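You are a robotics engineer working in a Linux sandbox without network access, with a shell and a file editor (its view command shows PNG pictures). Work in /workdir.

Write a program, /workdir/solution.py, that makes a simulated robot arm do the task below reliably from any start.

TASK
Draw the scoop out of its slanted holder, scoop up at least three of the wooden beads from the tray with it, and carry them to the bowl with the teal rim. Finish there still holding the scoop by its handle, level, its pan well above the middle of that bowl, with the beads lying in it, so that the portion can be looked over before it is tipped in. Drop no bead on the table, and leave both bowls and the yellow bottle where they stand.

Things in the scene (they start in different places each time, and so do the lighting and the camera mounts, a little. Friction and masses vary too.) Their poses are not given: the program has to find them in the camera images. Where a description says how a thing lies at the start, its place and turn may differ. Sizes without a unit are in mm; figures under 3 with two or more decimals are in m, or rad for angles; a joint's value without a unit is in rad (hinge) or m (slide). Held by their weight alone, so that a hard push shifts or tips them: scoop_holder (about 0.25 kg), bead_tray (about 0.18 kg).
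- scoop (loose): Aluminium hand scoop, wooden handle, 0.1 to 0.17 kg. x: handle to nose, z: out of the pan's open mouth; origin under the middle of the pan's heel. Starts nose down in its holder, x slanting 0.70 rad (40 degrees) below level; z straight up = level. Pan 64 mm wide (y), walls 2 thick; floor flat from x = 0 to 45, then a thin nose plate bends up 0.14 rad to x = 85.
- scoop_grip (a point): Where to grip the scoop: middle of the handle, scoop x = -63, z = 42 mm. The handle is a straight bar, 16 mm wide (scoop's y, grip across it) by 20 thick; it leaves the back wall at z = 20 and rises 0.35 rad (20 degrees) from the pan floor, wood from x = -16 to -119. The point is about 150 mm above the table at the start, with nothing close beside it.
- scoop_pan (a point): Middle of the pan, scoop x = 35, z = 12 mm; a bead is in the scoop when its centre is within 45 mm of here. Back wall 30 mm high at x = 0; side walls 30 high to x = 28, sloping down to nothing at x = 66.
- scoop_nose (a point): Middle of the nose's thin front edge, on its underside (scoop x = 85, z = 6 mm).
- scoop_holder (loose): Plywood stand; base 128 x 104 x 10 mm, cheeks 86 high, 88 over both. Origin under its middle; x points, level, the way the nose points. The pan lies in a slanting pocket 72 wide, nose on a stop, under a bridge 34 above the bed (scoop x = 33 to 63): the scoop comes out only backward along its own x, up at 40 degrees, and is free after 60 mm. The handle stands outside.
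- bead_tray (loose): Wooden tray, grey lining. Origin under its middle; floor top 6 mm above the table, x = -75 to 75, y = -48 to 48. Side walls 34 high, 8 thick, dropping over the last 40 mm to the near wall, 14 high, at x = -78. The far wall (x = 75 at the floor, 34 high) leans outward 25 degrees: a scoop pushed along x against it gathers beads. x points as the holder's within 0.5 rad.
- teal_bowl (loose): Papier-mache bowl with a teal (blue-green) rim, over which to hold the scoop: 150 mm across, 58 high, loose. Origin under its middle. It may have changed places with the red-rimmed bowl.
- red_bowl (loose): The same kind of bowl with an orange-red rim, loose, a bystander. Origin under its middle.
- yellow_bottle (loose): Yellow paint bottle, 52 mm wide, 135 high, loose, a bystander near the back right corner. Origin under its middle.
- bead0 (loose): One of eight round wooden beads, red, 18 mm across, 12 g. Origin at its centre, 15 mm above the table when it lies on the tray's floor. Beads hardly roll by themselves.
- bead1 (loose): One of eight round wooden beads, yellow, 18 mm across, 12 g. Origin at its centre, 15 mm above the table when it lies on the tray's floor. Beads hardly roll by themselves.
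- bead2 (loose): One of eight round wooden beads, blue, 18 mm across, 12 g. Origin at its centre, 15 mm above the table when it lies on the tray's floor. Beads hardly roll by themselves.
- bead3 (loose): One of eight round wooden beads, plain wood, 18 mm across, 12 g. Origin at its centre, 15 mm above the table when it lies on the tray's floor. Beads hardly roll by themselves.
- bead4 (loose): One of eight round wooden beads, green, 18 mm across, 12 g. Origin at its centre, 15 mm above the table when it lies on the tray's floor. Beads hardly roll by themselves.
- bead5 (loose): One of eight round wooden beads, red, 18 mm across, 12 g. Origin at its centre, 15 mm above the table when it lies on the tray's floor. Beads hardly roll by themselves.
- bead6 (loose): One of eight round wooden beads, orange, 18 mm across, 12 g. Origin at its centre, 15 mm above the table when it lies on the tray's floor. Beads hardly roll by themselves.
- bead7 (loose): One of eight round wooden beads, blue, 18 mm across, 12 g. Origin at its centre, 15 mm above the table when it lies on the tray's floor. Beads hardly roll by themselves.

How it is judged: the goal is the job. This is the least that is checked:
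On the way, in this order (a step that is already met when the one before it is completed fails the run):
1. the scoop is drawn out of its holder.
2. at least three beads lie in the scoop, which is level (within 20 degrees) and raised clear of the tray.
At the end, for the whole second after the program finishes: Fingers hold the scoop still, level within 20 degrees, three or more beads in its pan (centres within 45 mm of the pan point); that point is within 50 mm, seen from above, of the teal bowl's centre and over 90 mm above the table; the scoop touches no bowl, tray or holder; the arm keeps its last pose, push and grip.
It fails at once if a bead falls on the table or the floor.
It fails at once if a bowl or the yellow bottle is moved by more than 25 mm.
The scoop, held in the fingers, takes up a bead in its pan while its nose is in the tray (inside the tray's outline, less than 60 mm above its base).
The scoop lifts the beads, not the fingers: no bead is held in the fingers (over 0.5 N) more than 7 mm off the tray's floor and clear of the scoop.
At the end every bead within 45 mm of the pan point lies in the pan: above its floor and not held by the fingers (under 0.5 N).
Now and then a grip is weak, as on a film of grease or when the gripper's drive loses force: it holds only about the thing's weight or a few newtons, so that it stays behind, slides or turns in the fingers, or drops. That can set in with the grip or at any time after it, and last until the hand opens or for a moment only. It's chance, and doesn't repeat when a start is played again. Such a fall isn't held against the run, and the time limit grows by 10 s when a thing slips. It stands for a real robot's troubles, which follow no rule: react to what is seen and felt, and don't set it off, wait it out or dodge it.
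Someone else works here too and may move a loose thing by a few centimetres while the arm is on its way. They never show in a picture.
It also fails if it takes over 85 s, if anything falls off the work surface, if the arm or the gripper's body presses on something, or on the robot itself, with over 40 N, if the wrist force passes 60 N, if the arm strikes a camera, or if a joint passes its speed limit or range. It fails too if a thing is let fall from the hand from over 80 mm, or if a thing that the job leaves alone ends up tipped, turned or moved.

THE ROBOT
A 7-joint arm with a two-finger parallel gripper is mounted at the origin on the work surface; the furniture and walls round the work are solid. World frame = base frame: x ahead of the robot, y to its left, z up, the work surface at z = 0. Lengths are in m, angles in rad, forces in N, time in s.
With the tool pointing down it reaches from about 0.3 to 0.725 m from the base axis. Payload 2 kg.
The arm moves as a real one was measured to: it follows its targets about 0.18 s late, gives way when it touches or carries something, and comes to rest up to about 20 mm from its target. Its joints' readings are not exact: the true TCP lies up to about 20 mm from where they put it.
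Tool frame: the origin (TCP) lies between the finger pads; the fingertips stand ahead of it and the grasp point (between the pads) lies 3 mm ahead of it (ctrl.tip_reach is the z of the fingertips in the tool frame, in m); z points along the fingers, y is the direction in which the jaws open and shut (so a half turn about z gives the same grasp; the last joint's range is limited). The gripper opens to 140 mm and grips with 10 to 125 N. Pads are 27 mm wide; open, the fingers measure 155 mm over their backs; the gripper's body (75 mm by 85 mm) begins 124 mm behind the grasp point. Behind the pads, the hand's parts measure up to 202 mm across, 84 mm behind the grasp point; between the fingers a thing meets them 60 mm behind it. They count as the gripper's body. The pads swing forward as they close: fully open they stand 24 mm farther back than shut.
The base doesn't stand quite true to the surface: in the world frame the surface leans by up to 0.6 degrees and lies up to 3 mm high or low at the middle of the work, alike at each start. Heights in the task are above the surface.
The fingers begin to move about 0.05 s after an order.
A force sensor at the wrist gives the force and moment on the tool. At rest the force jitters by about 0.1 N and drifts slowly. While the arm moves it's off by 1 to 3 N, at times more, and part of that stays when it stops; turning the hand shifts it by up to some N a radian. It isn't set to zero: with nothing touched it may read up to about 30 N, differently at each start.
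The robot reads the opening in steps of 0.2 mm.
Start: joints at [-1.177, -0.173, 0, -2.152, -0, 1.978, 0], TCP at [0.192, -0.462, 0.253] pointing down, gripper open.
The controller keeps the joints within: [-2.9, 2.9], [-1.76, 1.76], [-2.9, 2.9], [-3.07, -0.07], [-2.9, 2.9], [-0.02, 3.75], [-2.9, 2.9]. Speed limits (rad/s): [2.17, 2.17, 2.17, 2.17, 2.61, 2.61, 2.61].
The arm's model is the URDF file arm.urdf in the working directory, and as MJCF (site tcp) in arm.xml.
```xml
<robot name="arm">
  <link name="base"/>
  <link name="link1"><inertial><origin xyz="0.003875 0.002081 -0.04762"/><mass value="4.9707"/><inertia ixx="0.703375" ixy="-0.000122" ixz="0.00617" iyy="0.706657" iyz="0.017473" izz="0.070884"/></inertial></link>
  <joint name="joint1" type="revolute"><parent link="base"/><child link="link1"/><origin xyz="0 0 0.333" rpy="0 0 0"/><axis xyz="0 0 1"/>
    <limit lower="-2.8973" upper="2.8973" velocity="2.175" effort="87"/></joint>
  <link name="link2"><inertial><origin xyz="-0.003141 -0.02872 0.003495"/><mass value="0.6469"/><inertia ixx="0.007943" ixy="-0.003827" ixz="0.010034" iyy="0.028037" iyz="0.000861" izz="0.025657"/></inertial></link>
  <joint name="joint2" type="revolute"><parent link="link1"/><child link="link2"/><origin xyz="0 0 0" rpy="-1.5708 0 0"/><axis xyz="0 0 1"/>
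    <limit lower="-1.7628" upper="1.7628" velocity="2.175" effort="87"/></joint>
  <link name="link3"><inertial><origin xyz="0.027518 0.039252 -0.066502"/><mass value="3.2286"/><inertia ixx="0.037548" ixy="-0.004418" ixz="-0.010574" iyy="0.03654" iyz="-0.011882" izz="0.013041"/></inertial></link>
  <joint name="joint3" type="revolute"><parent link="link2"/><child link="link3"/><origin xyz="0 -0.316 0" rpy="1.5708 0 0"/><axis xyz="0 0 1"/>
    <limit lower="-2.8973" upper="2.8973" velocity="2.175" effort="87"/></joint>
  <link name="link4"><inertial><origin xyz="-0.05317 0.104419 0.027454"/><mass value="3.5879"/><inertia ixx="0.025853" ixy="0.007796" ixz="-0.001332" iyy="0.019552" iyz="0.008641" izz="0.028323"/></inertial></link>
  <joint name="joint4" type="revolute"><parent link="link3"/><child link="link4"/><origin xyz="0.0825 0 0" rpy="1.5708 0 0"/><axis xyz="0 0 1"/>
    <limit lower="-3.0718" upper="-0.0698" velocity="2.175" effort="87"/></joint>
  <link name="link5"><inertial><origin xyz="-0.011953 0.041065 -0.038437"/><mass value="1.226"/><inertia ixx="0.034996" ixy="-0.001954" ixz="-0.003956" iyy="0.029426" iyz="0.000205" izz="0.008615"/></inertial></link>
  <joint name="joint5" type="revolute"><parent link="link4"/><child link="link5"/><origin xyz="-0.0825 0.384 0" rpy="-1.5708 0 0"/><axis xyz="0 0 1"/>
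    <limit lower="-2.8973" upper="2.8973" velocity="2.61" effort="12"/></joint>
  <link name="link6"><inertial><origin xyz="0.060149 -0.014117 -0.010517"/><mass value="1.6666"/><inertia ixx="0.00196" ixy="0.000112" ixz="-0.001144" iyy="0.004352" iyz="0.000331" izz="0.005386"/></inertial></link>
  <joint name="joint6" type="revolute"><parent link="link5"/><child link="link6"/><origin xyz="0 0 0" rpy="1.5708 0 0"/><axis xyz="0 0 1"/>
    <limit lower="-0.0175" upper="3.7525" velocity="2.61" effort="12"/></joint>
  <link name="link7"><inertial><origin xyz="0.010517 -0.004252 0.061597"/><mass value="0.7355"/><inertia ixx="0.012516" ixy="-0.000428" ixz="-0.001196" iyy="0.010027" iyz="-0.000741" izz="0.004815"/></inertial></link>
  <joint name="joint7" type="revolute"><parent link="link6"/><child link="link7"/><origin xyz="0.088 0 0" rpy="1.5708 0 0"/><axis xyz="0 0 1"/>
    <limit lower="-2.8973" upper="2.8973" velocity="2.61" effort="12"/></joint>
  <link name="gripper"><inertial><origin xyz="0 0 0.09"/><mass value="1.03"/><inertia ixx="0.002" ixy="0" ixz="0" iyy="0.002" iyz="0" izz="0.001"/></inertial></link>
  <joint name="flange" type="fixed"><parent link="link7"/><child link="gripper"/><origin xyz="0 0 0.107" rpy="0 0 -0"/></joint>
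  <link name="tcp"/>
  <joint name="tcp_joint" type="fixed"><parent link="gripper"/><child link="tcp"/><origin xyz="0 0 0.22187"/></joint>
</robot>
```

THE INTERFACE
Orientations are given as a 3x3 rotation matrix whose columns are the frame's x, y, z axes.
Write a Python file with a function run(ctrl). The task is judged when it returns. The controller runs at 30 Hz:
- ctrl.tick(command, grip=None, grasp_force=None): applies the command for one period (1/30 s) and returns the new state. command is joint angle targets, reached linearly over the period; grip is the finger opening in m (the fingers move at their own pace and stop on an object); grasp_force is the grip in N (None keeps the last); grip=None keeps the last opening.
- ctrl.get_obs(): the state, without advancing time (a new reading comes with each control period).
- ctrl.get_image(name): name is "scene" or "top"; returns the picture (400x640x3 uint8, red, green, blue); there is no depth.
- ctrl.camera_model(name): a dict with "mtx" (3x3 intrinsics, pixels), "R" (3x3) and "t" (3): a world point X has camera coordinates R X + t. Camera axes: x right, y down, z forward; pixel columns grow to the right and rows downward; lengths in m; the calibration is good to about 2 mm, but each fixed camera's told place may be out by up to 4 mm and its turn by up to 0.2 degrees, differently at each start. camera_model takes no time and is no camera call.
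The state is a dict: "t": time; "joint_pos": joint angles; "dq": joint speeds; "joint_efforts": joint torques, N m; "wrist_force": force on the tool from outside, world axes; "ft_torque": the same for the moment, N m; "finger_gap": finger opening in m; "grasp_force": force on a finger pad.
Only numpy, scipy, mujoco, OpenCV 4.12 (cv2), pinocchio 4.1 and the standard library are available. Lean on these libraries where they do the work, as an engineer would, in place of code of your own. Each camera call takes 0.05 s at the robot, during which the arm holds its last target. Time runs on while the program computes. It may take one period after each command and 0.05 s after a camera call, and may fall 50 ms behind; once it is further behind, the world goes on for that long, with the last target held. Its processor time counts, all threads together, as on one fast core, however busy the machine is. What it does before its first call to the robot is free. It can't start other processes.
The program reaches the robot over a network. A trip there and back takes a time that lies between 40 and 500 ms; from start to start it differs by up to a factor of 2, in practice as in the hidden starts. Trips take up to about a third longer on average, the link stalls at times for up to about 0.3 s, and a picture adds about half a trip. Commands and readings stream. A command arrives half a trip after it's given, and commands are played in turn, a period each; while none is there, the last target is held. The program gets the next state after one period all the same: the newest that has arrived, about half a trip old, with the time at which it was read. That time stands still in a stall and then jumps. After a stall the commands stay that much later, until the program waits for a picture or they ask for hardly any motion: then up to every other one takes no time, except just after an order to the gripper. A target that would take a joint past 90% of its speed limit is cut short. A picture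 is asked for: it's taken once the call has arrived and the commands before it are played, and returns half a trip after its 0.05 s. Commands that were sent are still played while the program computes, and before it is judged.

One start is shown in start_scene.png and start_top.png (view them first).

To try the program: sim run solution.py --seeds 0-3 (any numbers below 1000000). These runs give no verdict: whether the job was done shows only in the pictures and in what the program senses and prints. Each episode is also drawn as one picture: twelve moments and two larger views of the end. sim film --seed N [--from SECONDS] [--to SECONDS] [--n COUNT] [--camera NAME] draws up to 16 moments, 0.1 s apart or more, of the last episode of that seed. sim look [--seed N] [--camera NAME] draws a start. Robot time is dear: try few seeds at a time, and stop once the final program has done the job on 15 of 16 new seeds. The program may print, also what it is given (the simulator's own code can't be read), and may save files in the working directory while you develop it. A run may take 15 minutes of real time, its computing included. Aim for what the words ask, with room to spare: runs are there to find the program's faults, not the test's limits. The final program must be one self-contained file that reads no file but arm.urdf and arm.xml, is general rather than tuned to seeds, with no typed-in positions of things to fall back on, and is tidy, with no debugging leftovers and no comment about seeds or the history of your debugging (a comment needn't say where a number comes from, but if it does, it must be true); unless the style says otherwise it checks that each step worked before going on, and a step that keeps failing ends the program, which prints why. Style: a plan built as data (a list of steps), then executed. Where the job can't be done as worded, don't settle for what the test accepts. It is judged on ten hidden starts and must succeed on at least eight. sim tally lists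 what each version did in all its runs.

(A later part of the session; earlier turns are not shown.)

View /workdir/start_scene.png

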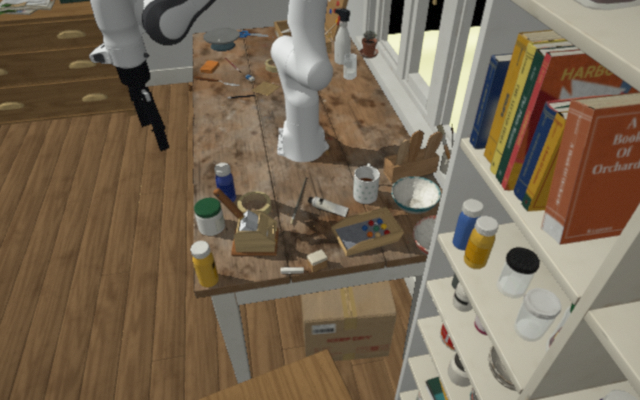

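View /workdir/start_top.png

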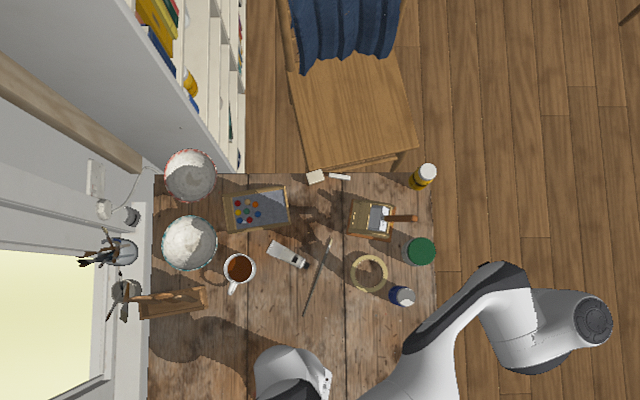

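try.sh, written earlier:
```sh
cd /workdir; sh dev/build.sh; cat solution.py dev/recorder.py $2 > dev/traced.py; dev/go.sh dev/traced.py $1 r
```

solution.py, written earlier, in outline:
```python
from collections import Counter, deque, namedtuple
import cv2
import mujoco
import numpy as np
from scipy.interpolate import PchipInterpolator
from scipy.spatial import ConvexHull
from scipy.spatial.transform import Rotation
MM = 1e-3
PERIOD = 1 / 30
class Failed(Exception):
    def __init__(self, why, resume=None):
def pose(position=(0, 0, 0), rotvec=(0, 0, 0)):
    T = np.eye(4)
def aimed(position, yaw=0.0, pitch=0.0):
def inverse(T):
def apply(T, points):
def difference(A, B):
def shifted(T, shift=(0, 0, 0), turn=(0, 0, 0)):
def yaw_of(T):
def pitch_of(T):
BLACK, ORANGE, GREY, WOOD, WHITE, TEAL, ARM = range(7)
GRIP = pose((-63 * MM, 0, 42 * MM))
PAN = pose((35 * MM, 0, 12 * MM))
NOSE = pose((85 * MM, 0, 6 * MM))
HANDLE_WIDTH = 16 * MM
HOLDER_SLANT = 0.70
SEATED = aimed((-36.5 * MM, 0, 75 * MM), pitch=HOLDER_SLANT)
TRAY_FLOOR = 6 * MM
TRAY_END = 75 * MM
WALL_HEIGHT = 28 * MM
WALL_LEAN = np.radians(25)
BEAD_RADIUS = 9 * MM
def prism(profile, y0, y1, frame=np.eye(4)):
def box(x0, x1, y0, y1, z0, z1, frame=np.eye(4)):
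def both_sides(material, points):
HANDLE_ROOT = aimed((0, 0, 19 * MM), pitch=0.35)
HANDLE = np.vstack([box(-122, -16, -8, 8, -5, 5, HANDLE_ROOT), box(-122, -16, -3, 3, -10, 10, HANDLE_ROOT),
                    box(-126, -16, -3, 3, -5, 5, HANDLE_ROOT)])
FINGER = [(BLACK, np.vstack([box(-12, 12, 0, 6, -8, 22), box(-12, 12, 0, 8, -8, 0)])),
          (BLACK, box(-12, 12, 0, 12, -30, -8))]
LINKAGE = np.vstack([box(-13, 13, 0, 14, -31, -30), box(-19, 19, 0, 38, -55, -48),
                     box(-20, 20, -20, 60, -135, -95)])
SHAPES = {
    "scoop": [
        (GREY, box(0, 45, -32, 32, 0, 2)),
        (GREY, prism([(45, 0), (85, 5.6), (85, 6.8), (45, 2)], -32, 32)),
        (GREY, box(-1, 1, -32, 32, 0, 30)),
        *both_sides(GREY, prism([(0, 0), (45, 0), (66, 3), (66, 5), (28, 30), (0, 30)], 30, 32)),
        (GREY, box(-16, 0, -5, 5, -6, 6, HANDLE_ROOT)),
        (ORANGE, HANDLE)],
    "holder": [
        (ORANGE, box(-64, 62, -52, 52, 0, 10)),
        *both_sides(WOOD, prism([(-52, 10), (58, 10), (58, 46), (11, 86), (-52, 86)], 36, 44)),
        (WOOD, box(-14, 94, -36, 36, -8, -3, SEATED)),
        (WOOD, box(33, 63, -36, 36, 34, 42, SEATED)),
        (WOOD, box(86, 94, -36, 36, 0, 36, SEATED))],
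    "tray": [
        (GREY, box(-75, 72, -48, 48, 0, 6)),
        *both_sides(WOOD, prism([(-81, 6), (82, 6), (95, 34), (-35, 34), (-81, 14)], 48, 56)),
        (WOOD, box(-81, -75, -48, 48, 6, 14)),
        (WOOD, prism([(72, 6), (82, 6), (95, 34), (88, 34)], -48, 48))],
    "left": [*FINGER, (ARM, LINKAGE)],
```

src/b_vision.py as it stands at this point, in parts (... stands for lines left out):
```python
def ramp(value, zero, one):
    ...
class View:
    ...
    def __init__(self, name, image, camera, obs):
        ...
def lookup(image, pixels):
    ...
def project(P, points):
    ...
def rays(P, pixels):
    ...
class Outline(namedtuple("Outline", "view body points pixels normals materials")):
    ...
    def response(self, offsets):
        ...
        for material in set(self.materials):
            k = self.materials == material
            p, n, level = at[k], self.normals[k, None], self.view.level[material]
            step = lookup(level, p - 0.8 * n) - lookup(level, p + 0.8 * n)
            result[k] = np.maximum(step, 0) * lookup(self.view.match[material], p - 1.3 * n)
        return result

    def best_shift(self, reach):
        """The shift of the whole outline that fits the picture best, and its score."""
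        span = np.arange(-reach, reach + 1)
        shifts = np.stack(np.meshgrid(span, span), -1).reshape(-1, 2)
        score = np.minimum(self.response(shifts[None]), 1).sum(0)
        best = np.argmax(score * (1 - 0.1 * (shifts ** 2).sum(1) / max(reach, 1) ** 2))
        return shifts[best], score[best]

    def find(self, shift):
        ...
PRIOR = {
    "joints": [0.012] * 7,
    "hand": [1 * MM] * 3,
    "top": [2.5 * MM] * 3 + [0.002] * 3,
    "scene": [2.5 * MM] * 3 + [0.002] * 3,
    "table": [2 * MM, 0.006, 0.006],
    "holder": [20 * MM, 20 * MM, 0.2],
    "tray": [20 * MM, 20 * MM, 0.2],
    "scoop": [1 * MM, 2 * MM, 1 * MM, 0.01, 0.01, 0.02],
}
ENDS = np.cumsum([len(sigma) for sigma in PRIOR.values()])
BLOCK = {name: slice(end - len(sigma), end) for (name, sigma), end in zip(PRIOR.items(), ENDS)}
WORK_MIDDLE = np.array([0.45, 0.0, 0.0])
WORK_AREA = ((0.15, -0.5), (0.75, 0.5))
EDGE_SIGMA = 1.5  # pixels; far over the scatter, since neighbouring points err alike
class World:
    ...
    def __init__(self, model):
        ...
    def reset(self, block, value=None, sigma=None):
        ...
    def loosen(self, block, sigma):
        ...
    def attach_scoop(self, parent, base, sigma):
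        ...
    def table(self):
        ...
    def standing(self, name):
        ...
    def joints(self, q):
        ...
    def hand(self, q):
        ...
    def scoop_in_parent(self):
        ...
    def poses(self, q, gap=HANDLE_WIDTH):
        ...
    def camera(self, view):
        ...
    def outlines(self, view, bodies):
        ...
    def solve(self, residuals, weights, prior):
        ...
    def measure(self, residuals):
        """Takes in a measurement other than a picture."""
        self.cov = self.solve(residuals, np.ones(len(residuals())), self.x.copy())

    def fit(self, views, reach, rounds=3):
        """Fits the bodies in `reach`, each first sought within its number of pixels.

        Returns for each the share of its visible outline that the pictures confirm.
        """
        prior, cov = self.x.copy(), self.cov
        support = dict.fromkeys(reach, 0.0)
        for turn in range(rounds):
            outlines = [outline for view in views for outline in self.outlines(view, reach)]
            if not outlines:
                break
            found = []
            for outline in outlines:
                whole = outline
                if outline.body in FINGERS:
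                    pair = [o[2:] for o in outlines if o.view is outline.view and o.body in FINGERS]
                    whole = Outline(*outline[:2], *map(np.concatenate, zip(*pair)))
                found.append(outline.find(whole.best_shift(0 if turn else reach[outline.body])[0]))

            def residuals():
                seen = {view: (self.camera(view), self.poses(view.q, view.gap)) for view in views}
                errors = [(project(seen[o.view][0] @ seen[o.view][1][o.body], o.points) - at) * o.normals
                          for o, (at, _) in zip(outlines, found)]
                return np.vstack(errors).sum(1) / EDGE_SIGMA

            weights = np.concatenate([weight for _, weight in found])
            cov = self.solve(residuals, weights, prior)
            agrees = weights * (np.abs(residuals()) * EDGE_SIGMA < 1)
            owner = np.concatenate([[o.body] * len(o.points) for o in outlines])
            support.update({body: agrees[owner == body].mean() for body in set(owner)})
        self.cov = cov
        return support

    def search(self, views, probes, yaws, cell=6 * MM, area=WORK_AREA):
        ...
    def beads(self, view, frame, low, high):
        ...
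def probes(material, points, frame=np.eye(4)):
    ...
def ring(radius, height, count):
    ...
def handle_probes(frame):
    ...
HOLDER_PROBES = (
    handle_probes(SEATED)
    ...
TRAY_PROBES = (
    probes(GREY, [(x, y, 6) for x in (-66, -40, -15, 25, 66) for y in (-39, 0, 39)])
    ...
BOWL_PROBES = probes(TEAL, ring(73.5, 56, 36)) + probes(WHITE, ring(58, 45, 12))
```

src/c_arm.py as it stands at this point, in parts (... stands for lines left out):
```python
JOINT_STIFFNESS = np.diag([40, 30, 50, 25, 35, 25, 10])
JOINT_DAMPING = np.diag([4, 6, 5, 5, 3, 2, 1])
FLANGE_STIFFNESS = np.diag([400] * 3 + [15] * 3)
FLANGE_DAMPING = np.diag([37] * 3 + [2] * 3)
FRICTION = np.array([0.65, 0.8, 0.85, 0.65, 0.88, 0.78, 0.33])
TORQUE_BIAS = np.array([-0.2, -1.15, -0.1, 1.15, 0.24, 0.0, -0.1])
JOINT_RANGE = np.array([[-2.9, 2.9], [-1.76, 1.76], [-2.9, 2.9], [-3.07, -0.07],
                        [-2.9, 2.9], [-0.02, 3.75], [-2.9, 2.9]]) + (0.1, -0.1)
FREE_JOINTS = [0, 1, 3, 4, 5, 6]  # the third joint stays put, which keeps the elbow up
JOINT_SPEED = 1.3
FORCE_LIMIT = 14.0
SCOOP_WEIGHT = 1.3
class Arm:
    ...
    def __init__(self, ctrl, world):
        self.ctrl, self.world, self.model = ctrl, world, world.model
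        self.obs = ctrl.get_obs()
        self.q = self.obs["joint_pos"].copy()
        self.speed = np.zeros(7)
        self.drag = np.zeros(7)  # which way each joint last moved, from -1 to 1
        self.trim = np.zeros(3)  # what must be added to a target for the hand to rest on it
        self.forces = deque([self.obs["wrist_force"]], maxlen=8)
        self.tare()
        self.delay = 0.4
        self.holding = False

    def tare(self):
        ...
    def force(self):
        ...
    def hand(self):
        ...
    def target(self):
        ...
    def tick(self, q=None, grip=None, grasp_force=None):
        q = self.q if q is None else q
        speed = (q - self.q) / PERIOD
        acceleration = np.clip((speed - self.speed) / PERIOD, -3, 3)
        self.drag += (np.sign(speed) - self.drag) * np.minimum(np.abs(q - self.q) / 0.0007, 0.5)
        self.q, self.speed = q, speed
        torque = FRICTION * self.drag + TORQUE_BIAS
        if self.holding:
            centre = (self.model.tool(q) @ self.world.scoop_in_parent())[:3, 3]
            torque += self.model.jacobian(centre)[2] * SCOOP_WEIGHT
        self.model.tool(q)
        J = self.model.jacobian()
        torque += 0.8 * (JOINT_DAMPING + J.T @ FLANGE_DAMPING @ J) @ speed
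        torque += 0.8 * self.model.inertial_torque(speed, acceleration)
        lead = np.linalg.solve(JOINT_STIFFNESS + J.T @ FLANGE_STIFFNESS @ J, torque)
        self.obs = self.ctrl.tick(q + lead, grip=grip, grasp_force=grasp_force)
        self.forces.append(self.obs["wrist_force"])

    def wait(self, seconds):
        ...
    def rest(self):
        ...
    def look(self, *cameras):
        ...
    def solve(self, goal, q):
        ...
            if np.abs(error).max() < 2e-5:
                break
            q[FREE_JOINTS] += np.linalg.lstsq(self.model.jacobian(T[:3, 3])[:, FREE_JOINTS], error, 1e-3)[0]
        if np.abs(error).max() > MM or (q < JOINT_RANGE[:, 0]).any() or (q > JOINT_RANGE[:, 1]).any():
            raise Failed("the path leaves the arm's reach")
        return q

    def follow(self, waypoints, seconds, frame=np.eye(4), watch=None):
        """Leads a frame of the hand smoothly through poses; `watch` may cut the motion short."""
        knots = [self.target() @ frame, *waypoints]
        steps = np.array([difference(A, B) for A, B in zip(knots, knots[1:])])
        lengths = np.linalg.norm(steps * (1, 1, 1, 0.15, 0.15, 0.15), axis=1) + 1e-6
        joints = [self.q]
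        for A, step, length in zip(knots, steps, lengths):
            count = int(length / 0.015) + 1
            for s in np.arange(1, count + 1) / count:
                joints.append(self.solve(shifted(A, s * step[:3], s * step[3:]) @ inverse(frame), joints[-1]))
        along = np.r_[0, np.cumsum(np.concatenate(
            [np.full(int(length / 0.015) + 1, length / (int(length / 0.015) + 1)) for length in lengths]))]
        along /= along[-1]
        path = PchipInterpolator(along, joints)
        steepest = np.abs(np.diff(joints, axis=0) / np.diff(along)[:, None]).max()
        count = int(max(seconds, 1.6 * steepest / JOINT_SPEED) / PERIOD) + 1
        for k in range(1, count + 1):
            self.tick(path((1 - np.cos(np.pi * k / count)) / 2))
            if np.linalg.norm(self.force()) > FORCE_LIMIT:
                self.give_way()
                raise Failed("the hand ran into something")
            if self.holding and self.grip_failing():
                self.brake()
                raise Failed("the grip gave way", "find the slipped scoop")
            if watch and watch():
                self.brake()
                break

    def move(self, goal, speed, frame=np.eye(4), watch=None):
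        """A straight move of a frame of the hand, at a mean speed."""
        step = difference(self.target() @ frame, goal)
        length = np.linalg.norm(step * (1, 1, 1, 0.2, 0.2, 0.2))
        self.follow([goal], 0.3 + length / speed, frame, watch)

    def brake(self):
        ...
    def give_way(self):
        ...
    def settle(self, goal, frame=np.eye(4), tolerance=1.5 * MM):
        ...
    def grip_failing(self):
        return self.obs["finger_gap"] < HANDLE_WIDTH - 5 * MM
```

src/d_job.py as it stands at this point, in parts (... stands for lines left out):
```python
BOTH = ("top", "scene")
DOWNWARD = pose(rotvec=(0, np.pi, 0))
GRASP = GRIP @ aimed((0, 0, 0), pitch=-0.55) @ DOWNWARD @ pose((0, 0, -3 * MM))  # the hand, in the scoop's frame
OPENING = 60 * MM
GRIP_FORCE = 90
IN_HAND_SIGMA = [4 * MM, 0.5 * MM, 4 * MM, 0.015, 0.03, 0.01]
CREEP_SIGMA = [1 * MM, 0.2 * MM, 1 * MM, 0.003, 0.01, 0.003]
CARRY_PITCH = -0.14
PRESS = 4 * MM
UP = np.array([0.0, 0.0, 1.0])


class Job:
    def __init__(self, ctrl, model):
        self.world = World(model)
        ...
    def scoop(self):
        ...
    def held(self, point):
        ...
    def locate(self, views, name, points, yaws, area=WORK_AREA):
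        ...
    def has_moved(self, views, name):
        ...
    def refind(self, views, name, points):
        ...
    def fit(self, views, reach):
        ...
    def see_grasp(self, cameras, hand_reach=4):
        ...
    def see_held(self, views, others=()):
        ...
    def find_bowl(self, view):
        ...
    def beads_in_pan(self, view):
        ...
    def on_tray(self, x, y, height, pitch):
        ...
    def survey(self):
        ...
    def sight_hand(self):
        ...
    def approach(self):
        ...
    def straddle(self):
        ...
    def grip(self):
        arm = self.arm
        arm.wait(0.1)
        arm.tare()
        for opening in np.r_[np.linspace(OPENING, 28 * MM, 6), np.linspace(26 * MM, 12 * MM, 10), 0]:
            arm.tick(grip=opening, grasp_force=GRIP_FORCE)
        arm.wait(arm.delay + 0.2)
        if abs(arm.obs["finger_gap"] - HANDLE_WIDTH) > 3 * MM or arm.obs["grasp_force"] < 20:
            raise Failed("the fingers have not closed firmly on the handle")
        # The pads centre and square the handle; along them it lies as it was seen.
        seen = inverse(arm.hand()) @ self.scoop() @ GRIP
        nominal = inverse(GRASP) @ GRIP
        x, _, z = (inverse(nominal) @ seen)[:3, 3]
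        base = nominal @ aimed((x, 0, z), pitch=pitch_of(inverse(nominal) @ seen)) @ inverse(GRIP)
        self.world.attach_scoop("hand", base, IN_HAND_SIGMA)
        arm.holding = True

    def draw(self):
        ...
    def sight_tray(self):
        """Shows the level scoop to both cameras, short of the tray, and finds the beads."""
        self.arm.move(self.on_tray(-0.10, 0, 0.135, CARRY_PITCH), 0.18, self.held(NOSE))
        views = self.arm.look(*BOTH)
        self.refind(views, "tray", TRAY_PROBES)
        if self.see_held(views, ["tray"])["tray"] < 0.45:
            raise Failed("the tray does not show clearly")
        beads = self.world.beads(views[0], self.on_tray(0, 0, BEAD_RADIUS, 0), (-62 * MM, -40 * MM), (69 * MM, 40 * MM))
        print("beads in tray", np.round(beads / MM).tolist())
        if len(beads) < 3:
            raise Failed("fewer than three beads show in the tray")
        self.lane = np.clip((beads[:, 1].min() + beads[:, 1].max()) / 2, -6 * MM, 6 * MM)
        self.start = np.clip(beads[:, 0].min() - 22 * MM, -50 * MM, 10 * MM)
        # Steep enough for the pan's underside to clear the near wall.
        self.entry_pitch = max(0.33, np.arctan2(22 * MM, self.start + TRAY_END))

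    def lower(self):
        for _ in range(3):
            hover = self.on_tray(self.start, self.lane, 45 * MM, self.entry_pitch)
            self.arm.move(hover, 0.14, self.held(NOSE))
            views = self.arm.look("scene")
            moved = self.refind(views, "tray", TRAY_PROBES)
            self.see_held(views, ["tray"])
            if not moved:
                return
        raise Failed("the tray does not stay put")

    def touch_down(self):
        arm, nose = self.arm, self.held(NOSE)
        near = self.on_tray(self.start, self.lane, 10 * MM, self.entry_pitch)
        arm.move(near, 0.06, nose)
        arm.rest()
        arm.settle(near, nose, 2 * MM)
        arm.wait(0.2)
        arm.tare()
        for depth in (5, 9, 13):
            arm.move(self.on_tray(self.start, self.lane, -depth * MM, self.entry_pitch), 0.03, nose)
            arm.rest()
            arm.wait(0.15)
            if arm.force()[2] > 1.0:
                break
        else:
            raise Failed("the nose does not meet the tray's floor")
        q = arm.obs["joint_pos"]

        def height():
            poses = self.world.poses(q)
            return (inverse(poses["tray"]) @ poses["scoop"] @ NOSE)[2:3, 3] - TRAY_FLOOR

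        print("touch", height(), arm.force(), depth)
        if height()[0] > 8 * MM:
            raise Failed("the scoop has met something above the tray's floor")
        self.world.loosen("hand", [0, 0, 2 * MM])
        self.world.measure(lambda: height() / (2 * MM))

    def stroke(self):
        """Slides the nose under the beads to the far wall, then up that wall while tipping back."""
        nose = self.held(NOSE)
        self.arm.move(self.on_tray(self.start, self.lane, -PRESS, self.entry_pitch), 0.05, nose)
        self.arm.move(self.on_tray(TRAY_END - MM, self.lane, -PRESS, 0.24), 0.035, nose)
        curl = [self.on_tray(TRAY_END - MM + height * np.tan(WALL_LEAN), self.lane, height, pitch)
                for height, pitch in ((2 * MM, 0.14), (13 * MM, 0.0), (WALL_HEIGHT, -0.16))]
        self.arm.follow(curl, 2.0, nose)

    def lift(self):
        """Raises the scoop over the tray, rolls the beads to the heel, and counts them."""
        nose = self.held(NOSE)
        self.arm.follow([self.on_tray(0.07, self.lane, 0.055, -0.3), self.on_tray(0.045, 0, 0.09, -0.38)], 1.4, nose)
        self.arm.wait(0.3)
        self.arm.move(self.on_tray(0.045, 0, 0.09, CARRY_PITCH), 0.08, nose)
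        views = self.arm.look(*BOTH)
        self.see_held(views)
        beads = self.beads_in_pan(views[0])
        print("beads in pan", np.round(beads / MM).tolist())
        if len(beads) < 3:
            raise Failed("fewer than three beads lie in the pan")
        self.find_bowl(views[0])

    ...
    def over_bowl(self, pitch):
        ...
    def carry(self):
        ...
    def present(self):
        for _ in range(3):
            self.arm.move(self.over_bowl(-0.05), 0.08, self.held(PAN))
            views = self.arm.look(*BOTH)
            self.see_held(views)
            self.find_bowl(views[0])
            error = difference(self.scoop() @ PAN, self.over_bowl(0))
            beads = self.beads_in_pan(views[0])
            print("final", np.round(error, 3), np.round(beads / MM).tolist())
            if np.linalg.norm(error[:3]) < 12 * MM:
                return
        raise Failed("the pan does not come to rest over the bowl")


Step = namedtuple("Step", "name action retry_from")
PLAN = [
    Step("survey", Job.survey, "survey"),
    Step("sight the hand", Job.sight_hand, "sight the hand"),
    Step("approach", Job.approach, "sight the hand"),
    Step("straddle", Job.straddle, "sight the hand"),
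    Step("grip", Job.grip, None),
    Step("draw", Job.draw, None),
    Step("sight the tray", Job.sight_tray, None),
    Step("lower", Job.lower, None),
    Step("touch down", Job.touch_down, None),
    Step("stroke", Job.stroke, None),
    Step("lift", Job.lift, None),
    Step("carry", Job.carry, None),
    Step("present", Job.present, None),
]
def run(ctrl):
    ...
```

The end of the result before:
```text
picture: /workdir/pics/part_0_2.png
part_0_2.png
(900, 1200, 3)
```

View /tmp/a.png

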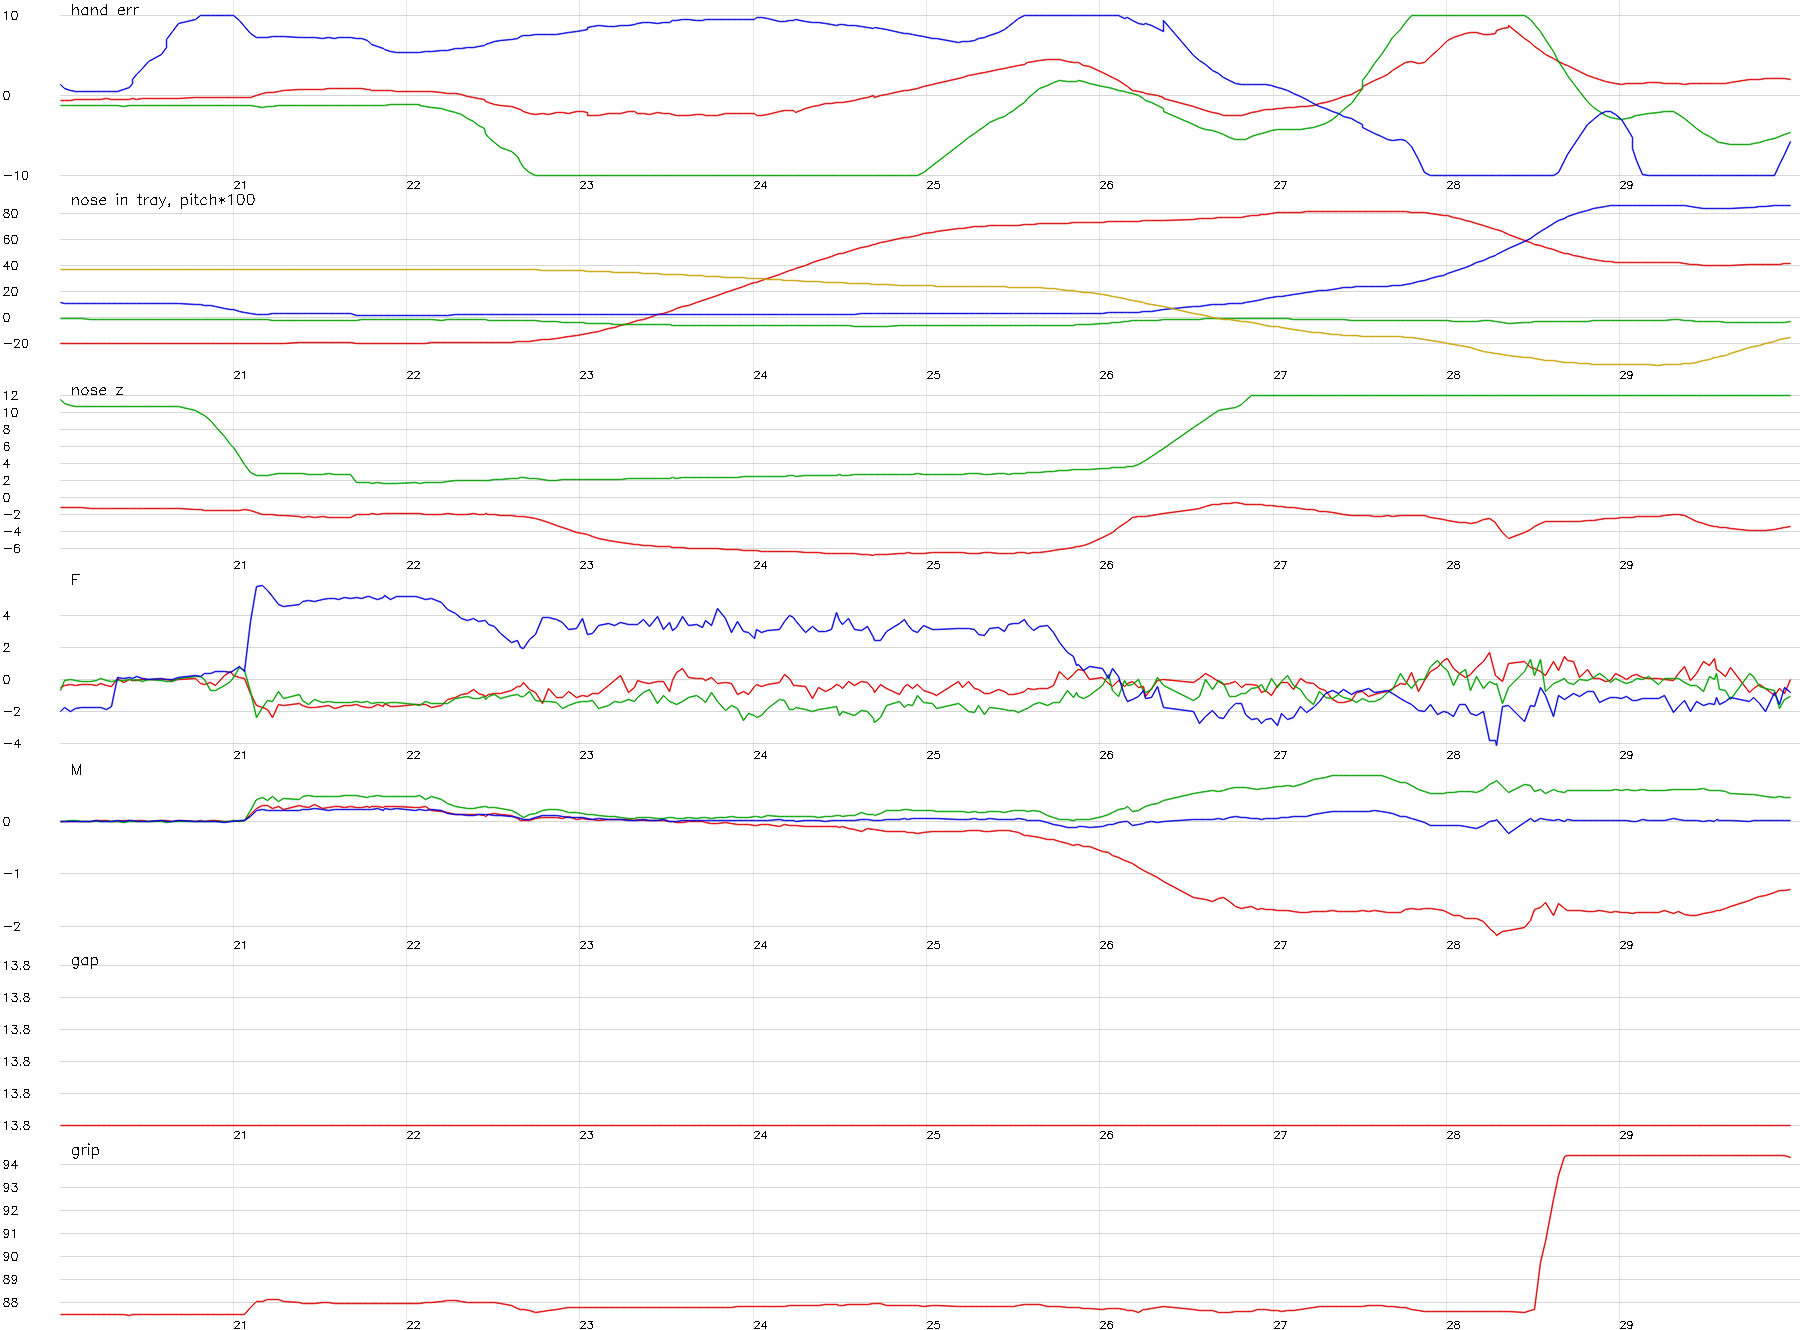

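```bash
cd /workdir; sim film --seed 2 --from 24.5 --to 29.3 --n 16 --camera scene; cat > dev/zoom.py <<'E'
import cv2,glob,os,sys,numpy as np
f=max(glob.glob('/workdir/pics/part*'),key=os.path.getmtime); im=cv2.imread(f)
x0,y0,w,h=map(int,sys.argv[1:5]); out=[]
for r in range(im.shape[0]//225):
    row=[]
    for c in range(4):
        t=im[r*225:(r+1)*225,c*300:(c+1)*300]; z=cv2.resize(t[y0:y0+h,x0:x0+w],None,fx=480/w,fy=480/w,interpolation=cv2.INTER_CUBIC); z[:14,:90]=t[:14,:90]; row.append(z)
    out.append(np.hstack(row))
cv2.imwrite('/tmp/z.png',np.vstack(out))
E
python dev/zoom.py 120 90 80 60
```

View /tmp/z.png

```text
picture: /workdir/pics/part_1_2.png
```

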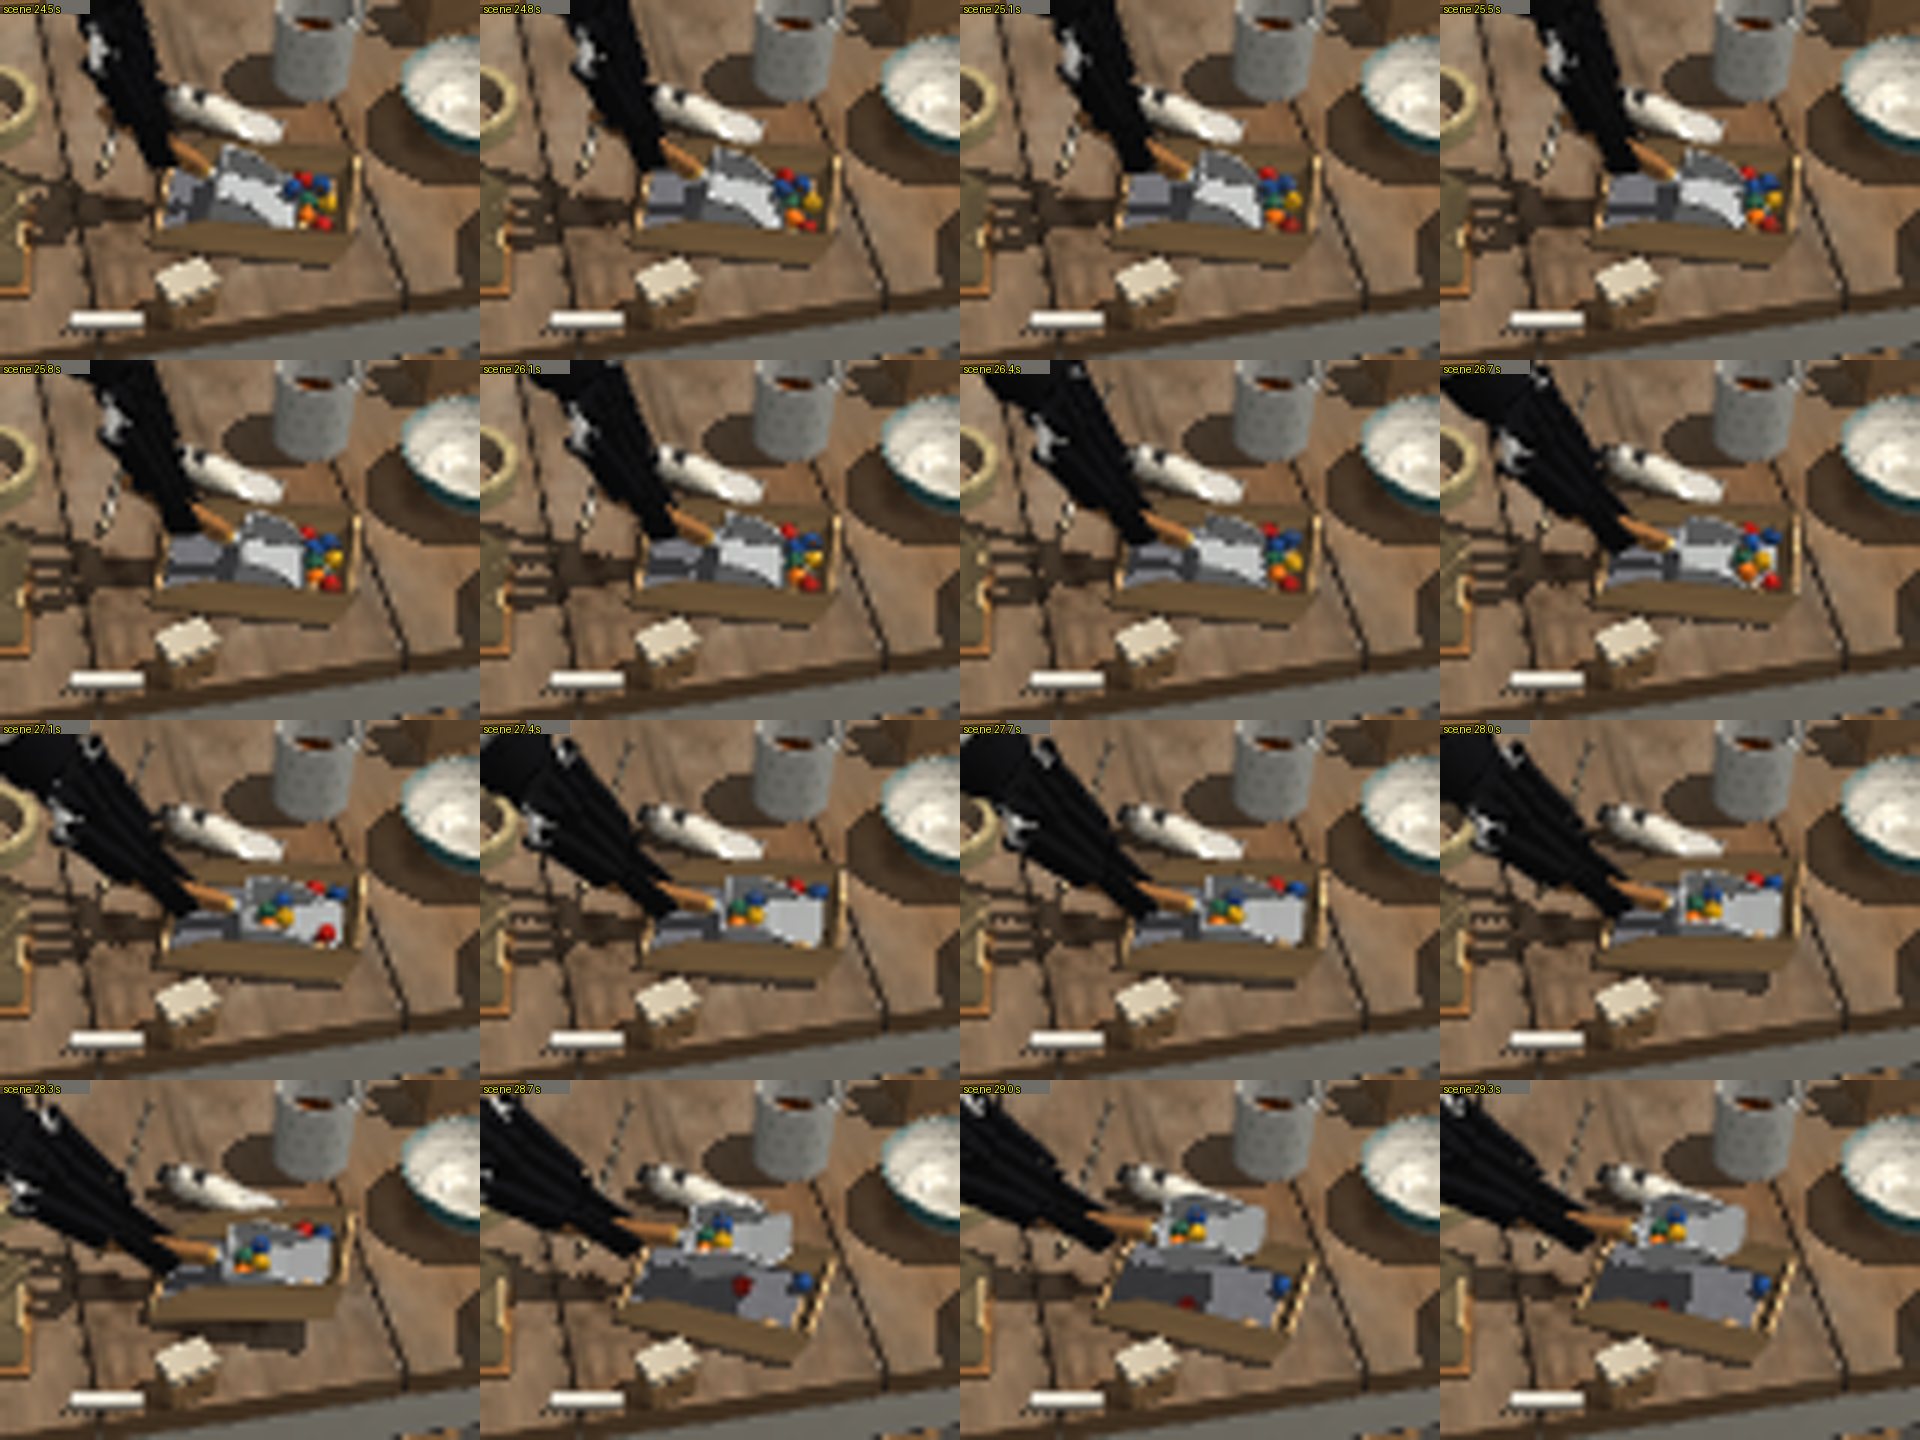

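```bash
cd /workdir; export OPENBLAS_NUM_THREADS=1; cat > dev/beadsim.py <<'E'
import sys; sys.path[:0]=['dev','.']
from solution import *
from multiprocessing import Pool
def build(rng):
    mu=rng.uniform(.35,.9); roll=rng.uniform(.0003,.001)
    def mesh(n,parts): return ''.join(f'<mesh name="{n}{k}" vertex="{" ".join(map(str,p.ravel()))}"/>' for k,(m,p) in enumerate(parts))
    def bx(x0,x1,y0,y1,z0,z1,extra=''): return f'<geom type="box" pos="{(x0+x1)/2e3} {(y0+y1)/2e3} {(z0+z1)/2e3}" size="{(x1-x0)/2e3} {(y1-y0)/2e3} {(z1-z0)/2e3}" {extra}/>'
    sc=SHAPES['scoop'][:5]
    B=[(60,2),(31,2),(58,-24),(34,23),(59,23),(7,12),(5,-11),(33,-24)]
    beads=''.join(f'<body pos="{(x+rng.uniform(-2.5,2.5))/1e3} {(y+rng.uniform(-2,2))/1e3} .0151"><freejoint/><geom size=".009" mass=".012" condim="6" friction="{mu} .001 {roll}" priority="1"/></body>' for x,y in B)
    return mujoco.MjModel.from_xml_string(f'''<mujoco><option timestep=".002" cone="elliptic" impratio="5"/><default><geom friction=".45" solref=".005 1"/></default><asset>{mesh('s',sc)}</asset><worldbody><geom type="plane" size="1 1 .1" friction="{rng.uniform(.5,.9)}"/>
<body name="tray"><freejoint/><inertial pos="0.005 0 .01" mass=".18" diaginertia="2e-4 5e-4 7e-4"/>{bx(-81,85,-56,56,0,6)}{bx(-60,92,48,56,6,34)}{bx(-60,92,-56,-48,6,34)}{bx(-81,-75,-56,56,6,14)}<geom type="box" pos=".0852 0 .0183" euler="0 25 0" size=".004 .048 .0165"/></body>
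<body name="m" mocap="true"/>
<body name="s" gravcomp="1"><freejoint/><inertial pos=".085 0 .006" mass="1" diaginertia=".05 .05 .05"/>{''.join(f'<geom type="mesh" mesh="s{k}"/>' for k in range(len(sc)))}</body>{beads}</worldbody></mujoco>''')
def trial(a):
    seed,lane,end,p1,back=a; rng=np.random.default_rng(seed); m=build(rng); d=mujoco.MjData(m)
    err=np.array([rng.normal()*1.5,rng.normal()*2,0])*MM; sg=np.sign(lane)
    N=lambda x,y,h,p:aimed(np.array([x,y,h+6])*MM+err,0,p)
    path=[(N(-18,lane/2,0,.37),0,0),(N(0,lane,0,.34),.8,2.5),(N(end,lane,0,p1),2.2,2.5),(N(end+1,lane,3,.12),.6,0),(N(end+5,lane,13,0),.6,0),(N(end+back,lane,28,-.16),.8,0),(N(end-15,lane*.6,50,-.25),.9,0),(N(50,0,80,-.25),.7,0),(N(50,0,80,-.14),.6,0)]
    T=path[0][0]@inverse(NOSE); d.qpos[7:10]=T[:3,3]; mujoco.mju_mat2Quat(d.qpos[10:14],T[:3,:3].ravel()); lift=0; b=m.body('s').id
    for (A,_,_),(Bq,sec,F) in zip(path,path[1:]):
        st=difference(A,Bq); n=int(sec/.002)
        for i in range(n):
            if i%5==0: G=shifted(A,st[:3]*i/n,st[3:]*i/n)
            mujoco.mj_step1(m,d); R=d.xmat[b].reshape(3,3); E=G[:3,:3]@R.T
            d.xfrc_applied[b,:3]=500*(G[:3,3]-d.xipos[b])-45*(d.cvel[b,3:]-st[:3]/sec)+[.5*F,0,-F]
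            d.xfrc_applied[b,3:]=30*np.array([E[2,1]-E[1,2],E[0,2]-E[2,0],E[1,0]-E[0,1]])/2-2*(d.cvel[b,:3]-st[3:]/sec)
            mujoco.mj_step2(m,d); lift=max(lift,d.qpos[2])
    P=d.qpos[14:].reshape(8,7)[:,:3]; L=(P-d.xpos[b])@d.xmat[b].reshape(3,3)
    return ((np.linalg.norm(L-PAN[:3,3],axis=1)<.04)&(L[:,2]>0)).sum(),lift*1e3,np.hypot(*d.qpos[:2])*1e3,(P[:,2]<.011).sum()
if __name__=='__main__':
  with Pool(4) as p:
    for c in eval(sys.argv[1]):
        r=np.array(p.map(trial,[(s,*c) for s in range(32)]))
        print(c,'count hist',np.bincount(r[:,0].astype(int),minlength=9),'jams',(r[:,1]>2).sum(),'shift mean %.1f max %.1f'%(r[:,2].mean(),r[:,2].max()),'spilt',r[:,3].sum(),flush=True)
E
time python dev/beadsim.py "[(l,74,.24,12) for l in (0,3,6,9,11,13,15)]+[(12,74,.18,12),(12,74,.32,12),(12,71,.24,12),(12,77,.24,12),(12,74,.24,3)]"
```

```text
(0, 74, 0.24, 12) count hist [ 0  0  0  0  3 20  9  0  0] jams 31 shift mean 5.9 max 14.2 spilt 0.0
(3, 74, 0.24, 12) count hist [ 0  0  0  0  2 27  3  0  0] jams 20 shift mean 3.4 max 11.4 spilt 0.0
(6, 74, 0.24, 12) count hist [ 0  0  0  0  1 29  2  0  0] jams 4 shift mean 1.1 max 4.4 spilt 4.0
(9, 74, 0.24, 12) count hist [ 0  0  0  1  0 18 13  0  0] jams 0 shift mean 0.6 max 5.5 spilt 0.0
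(11, 74, 0.24, 12) count hist [ 0  0  0  0  1  9 22  0  0] jams 0 shift mean 0.5 max 2.3 spilt 0.0
(13, 74, 0.24, 12) count hist [ 0  0  0  0  0 14 18  0  0] jams 0 shift mean 0.5 max 2.0 spilt 0.0
(15, 74, 0.24, 12) count hist [ 0  0  0  0  0 20 12  0  0] jams 0 shift mean 0.7 max 2.7 spilt 0.0
(12, 74, 0.18, 12) count hist [ 0  0  0  0  3  7 22  0  0] jams 0 shift mean 0.6 max 5.2 spilt 0.0
(12, 74, 0.32, 12) count hist [ 0  0  0  0  0 14 18  0  0] jams 0 shift mean 0.5 max 2.0 spilt 0.0
(12, 71, 0.24, 12) count hist [ 0  0  0  3  1 10 18  0  0] jams 0 shift mean 0.4 max 3.2 spilt 0.0
(12, 77, 0.24, 12) count hist [ 0  0  0  0  0 12 20  0  0] jams 0 shift mean 1.8 max 4.9 spilt 0.0
(12, 74, 0.24, 3) count hist [ 0  0  0  0  1 11 20  0  0] jams 0 shift mean 0.5 max 1.7 spilt 0.0

real	1m24.784s
user	5m16.350s
sys	0m0.270s
```

```bash
cd /workdir; python - <<'E'
p='src/b_vision.py'; s=open(p).read()
s=s.replace('''    def best_shift(''','''    def blends_in(self):
        """Where the material is there but what lies behind looks much the same."""
        result = np.zeros(len(self.points))
        for material in set(self.materials):
            k = self.materials == material
            p, n, level = self.pixels[k, None], self.normals[k, None], self.view.level[material]
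            step = lookup(level, p - 1.5 * n) - lookup(level, p + 2.5 * n)
            result[k] = (lookup(self.view.match[material], p - 1.5 * n) * ramp(step, 0.9, 0.5))[:, 0]
        return result

    def best_shift(''')
s=s.replace("""            support.update({body: agrees[owner == body].mean() for body in set(owner)})
""","""            counts = np.maximum(agrees, 1 - 0.8 * np.concatenate([o.blends_in() for o in outlines]))
            support.update({body: agrees[owner == body].sum() / counts[owner == body].sum() for body in set(owner)})
""").replace("share of its visible outline that the pictures confirm.","share of its discernible outline that the pictures confirm.")
open(p,'w').write(s)
p='src/c_arm.py'; s=open(p).read()
s=s.replace("""        self.holding = False
""","""        self.holding = False
        self.push = np.zeros(3)  # the force that the scoop's nose is to exert
""")
s=s.replace("""            centre = (self.model.tool(q) @ self.world.scoop_in_parent())[:3, 3]
            torque += self.model.jacobian(centre)[2] * SCOOP_WEIGHT
""","""            scoop = self.model.tool(q) @ self.world.scoop_in_parent()
            torque += SCOOP_WEIGHT * self.model.jacobian(scoop[:3, 3])[2]
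            torque += self.push @ self.model.jacobian((scoop @ NOSE)[:3, 3])[:3]
""").replace("HANDLE_WIDTH - 5 * MM","HANDLE_WIDTH - 6 * MM")
s=s.replace("""            if watch and watch():
                self.brake()
                break
""","""            if during:
                during(k / count)
""").replace("watch=None","during=None").replace("frame, watch)","frame, during)").replace("`watch` may cut the motion short.","`during` is told the progress.")
open(p,'w').write(s)
p='src/d_job.py'; s=open(p).read()
s=s.replace("PRESS = 4 * MM","PRESS = 2.5\nLANE = 13 * MM")
s=s.replace("""        self.lane = np.clip((beads[:, 1].min() + beads[:, 1].max()) / 2, -6 * MM, 6 * MM)
""","""        self.lane = max((LANE, -LANE), key=lambda y: ramp(np.abs(beads[:, 1] - y), 38 * MM, 22 * MM).sum())
""")
s=s.replace("self.on_tray(self.start, self.lane, 45","self.on_tray(self.start, self.lane / 2, 45").replace("self.on_tray(self.start, self.lane, 10 * MM","self.on_tray(self.start, self.lane * 0.8, 10 * MM").replace("self.on_tray(self.start, self.lane, -depth","self.on_tray(self.start, self.lane * 0.8, -depth").replace("(5, 9, 13)","(3, 7, 11)")
s=s.replace("""        self.world.loosen("hand", [0, 0, 2 * MM])
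        self.world.measure(lambda: height() / (2 * MM))""","""        self.world.loosen("hand", [0, 0, 3 * MM])
        self.world.measure(lambda: height() / (1.5 * MM))""")
a=s.index("        nose = self.held(NOSE)\n        self.arm.move(self.on_tray(self.start, self.lane, -PRESS"); b=s.index("    def lift(")
s=s[:a]+'''        arm, nose = self.arm, self.held(NOSE)
        push = PRESS * self.world.standing("tray")[:3, :3] @ (0.5, 0, -1)
        arm.push = push
        arm.follow([self.on_tray(self.start + 12 * MM, self.lane, 0, self.entry_pitch),
                    self.on_tray(TRAY_END, self.lane, 0, 0.24)], 2.8, nose)

        def ease_off(progress):
            arm.push = push * ramp(progress, 0.3, 0.1)

        curl = [self.on_tray(TRAY_END + x * MM, self.lane, height * MM, pitch)
                for x, height, pitch in ((1, 3, 0.13), (5, 14, 0.0), (6, 29, -0.16))]
        arm.follow(curl, 1.8, nose, ease_off)

'''+s[b:]
s=s.replace("""[self.on_tray(0.07, self.lane, 0.055, -0.3), self.on_tray(0.045, 0, 0.09, -0.38)], 1.4, nose)
        self.arm.wait(0.3)
        self.arm.move(self.on_tray(0.045, 0, 0.09, CARRY_PITCH), 0.08, nose)""","""[self.on_tray(0.065, self.lane * 0.8, 0.055, -0.27), self.on_tray(0.055, 0, 0.085, -0.27)], 1.2, nose)
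        self.arm.move(self.on_tray(0.055, 0, 0.085, CARRY_PITCH), 0.08, nose)""")
s=s.replace("HANDLE_WIDTH) > 3 * MM","HANDLE_WIDTH) > 5 * MM")
s=s.replace("""        self.see_held(views)
        beads = self.beads_in_pan(views[0])
        print("beads in pan\"""","""        t0 = self.world.x[BLOCK["tray"]].copy()
        self.refind(views, "tray", TRAY_PROBES)
        self.world.loosen("tray", [4 * MM, 4 * MM, 0.04])
        self.see_held(views, ["tray"])
        print("tray shift", np.round((self.world.x[BLOCK["tray"]] - t0) / MM))
        beads = self.beads_in_pan(views[0])
        print("beads in pan\"""")
s=s.replace("""        print("beads in tray", np.round(beads / MM).tolist())""","""        print("beads in tray", len(beads))""")
open(p,'w').write(s)
E
sh dev/try.sh 0-5
```

```text
seed 0: ran (35.12 s, 1.58 s of it while the program computed)
  peaks (forces smoothed over 0.04 s; joint_speed as a share of its limit): {'wrist_N': 3.77, 'joint_speed': 0.45}
  printed:
    beads in tray 8
    touch [0.00188564] [-0.8486399  -1.04919601  2.97533271] 3
    tray shift [ 0. -1. -6.]
    beads in pan [[27.0, 18.0], [27.0, -3.0], [9.0, 1.0], [9.0, -20.0], [9.0, 19.0]]
    final [-0.     0.002  0.004 -0.051  0.009  0.001] [[26.0, 20.0], [26.0, -1.0], [11.0, 3.0], [11.0, 20.0], [10.0, -18.0]]
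    Done.
    data/r_1799218543.989.pkl
seed 1: ran (11.1 s, 0.88 s of it while the program computed)
  peaks (forces smoothed over 0.04 s; joint_speed as a share of its limit): {'wrist_N': 4.64, 'joint_speed': 0.36}
  printed:
    9.6 s, grip: the fingers have not closed firmly on the handle
    Giving up.
    data/r_1799218476.263.pkl
seed 2: ran (35.22 s, 1.23 s of it while the program computed)
  peaks (forces smoothed over 0.04 s; joint_speed as a share of its limit): {'wrist_N': 3.88, 'joint_speed': 0.34}
  printed:
    beads in tray 8
    touch [0.00278844] [-1.34031375 -0.8128829   3.68409783] 3
    tray shift [ -0.  -1. -11.]
    beads in pan [[9.0, -22.0], [24.0, 10.0], [25.0, -11.0], [10.0, -1.0], [10.0, 20.0]]
    final [ 0.     0.003  0.002 -0.043  0.006  0.001] [[23.0, 10.0], [24.0, -11.0], [11.0, -1.0], [11.0, -21.0], [11.0, 21.0]]
    Done.
    data/r_1799218545.105.pkl
seed 3: ran (36.42 s, 1.69 s of it while the program computed)
  peaks (forces smoothed over 0.04 s; joint_speed as a share of its limit): {'wrist_N': 3.98, 'joint_speed': 0.35}
  printed:
    beads in tray 8
    touch [0.0020789] [-0.83241346 -0.83719668  2.65985543] 3
    tray shift [-0. -1. -5.]
    beads in pan [[40.0, -22.0], [27.0, 8.0], [10.0, -15.0], [28.0, -11.0], [14.0, 19.0], [10.0, 3.0]]
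    final [ 0.001  0.002  0.001 -0.05   0.002  0.002] [[26.0, 10.0], [27.0, -10.0], [40.0, -21.0], [11.0, -14.0], [13.0, 21.0], [11.0, 3.0]]
    Done.
    data/r_1799218547.766.pkl
seed 4: ran (37.56 s, 1.34 s of it while the program computed)
  peaks (forces smoothed over 0.04 s; joint_speed as a share of its limit): {'wrist_N': 4.75, 'joint_speed': 0.35}
  printed:
    beads in tray 8
    touch [0.0025479] [-0.65148899 -1.8441643   3.94204977] 3
    tray shift [-0. -1. -7.]
    beads in pan [[45.0, 12.0], [43.0, -22.0], [37.0, -5.0], [9.0, -7.0], [29.0, 20.0], [22.0, 4.0]]
    final [-0.     0.003  0.    -0.048  0.001  0.001] [[44.0, 12.0], [29.0, 21.0], [36.0, -4.0], [43.0, -21.0], [21.0, 5.0], [10.0, -7.0]]
    Done.
    data/r_1799218586.493.pkl
seed 5: ran (35.32 s, 1.25 s of it while the program computed)
  peaks (forces smoothed over 0.04 s; joint_speed as a share of its limit): {'wrist_N': 3.88, 'joint_speed': 0.34}
  printed:
    beads in tray 8
    touch [0.00260859] [-1.04174955 -1.06418484  3.35941549] 3
    tray shift [ -0.  -1. -11.]
    beads in pan [[27.0, 5.0], [40.0, -8.0], [53.0, -21.0], [9.0, -13.0], [9.0, 5.0], [18.0, 20.0]]
    final [ 0.003  0.003  0.004 -0.048  0.007 -0.003] [[27.0, 6.0], [39.0, -7.0], [52.0, -21.0], [16.0, 20.0], [10.0, -12.0], [11.0, 6.0]]
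    Done.
    data/r_1799218635.812.pkl
seed 0 drawn, picture: /workdir/pics/film_35_0.png
seed 1 drawn, picture: /workdir/pics/film_35_1.png
seed 2 drawn, picture: /workdir/pics/film_35_2.png
seed 3 drawn, picture: /workdir/pics/film_35_3.png
seed 4 drawn, picture: /workdir/pics/film_35_4.png
seed 5 drawn, picture: /workdir/pics/film_35_5.png
6 run
```

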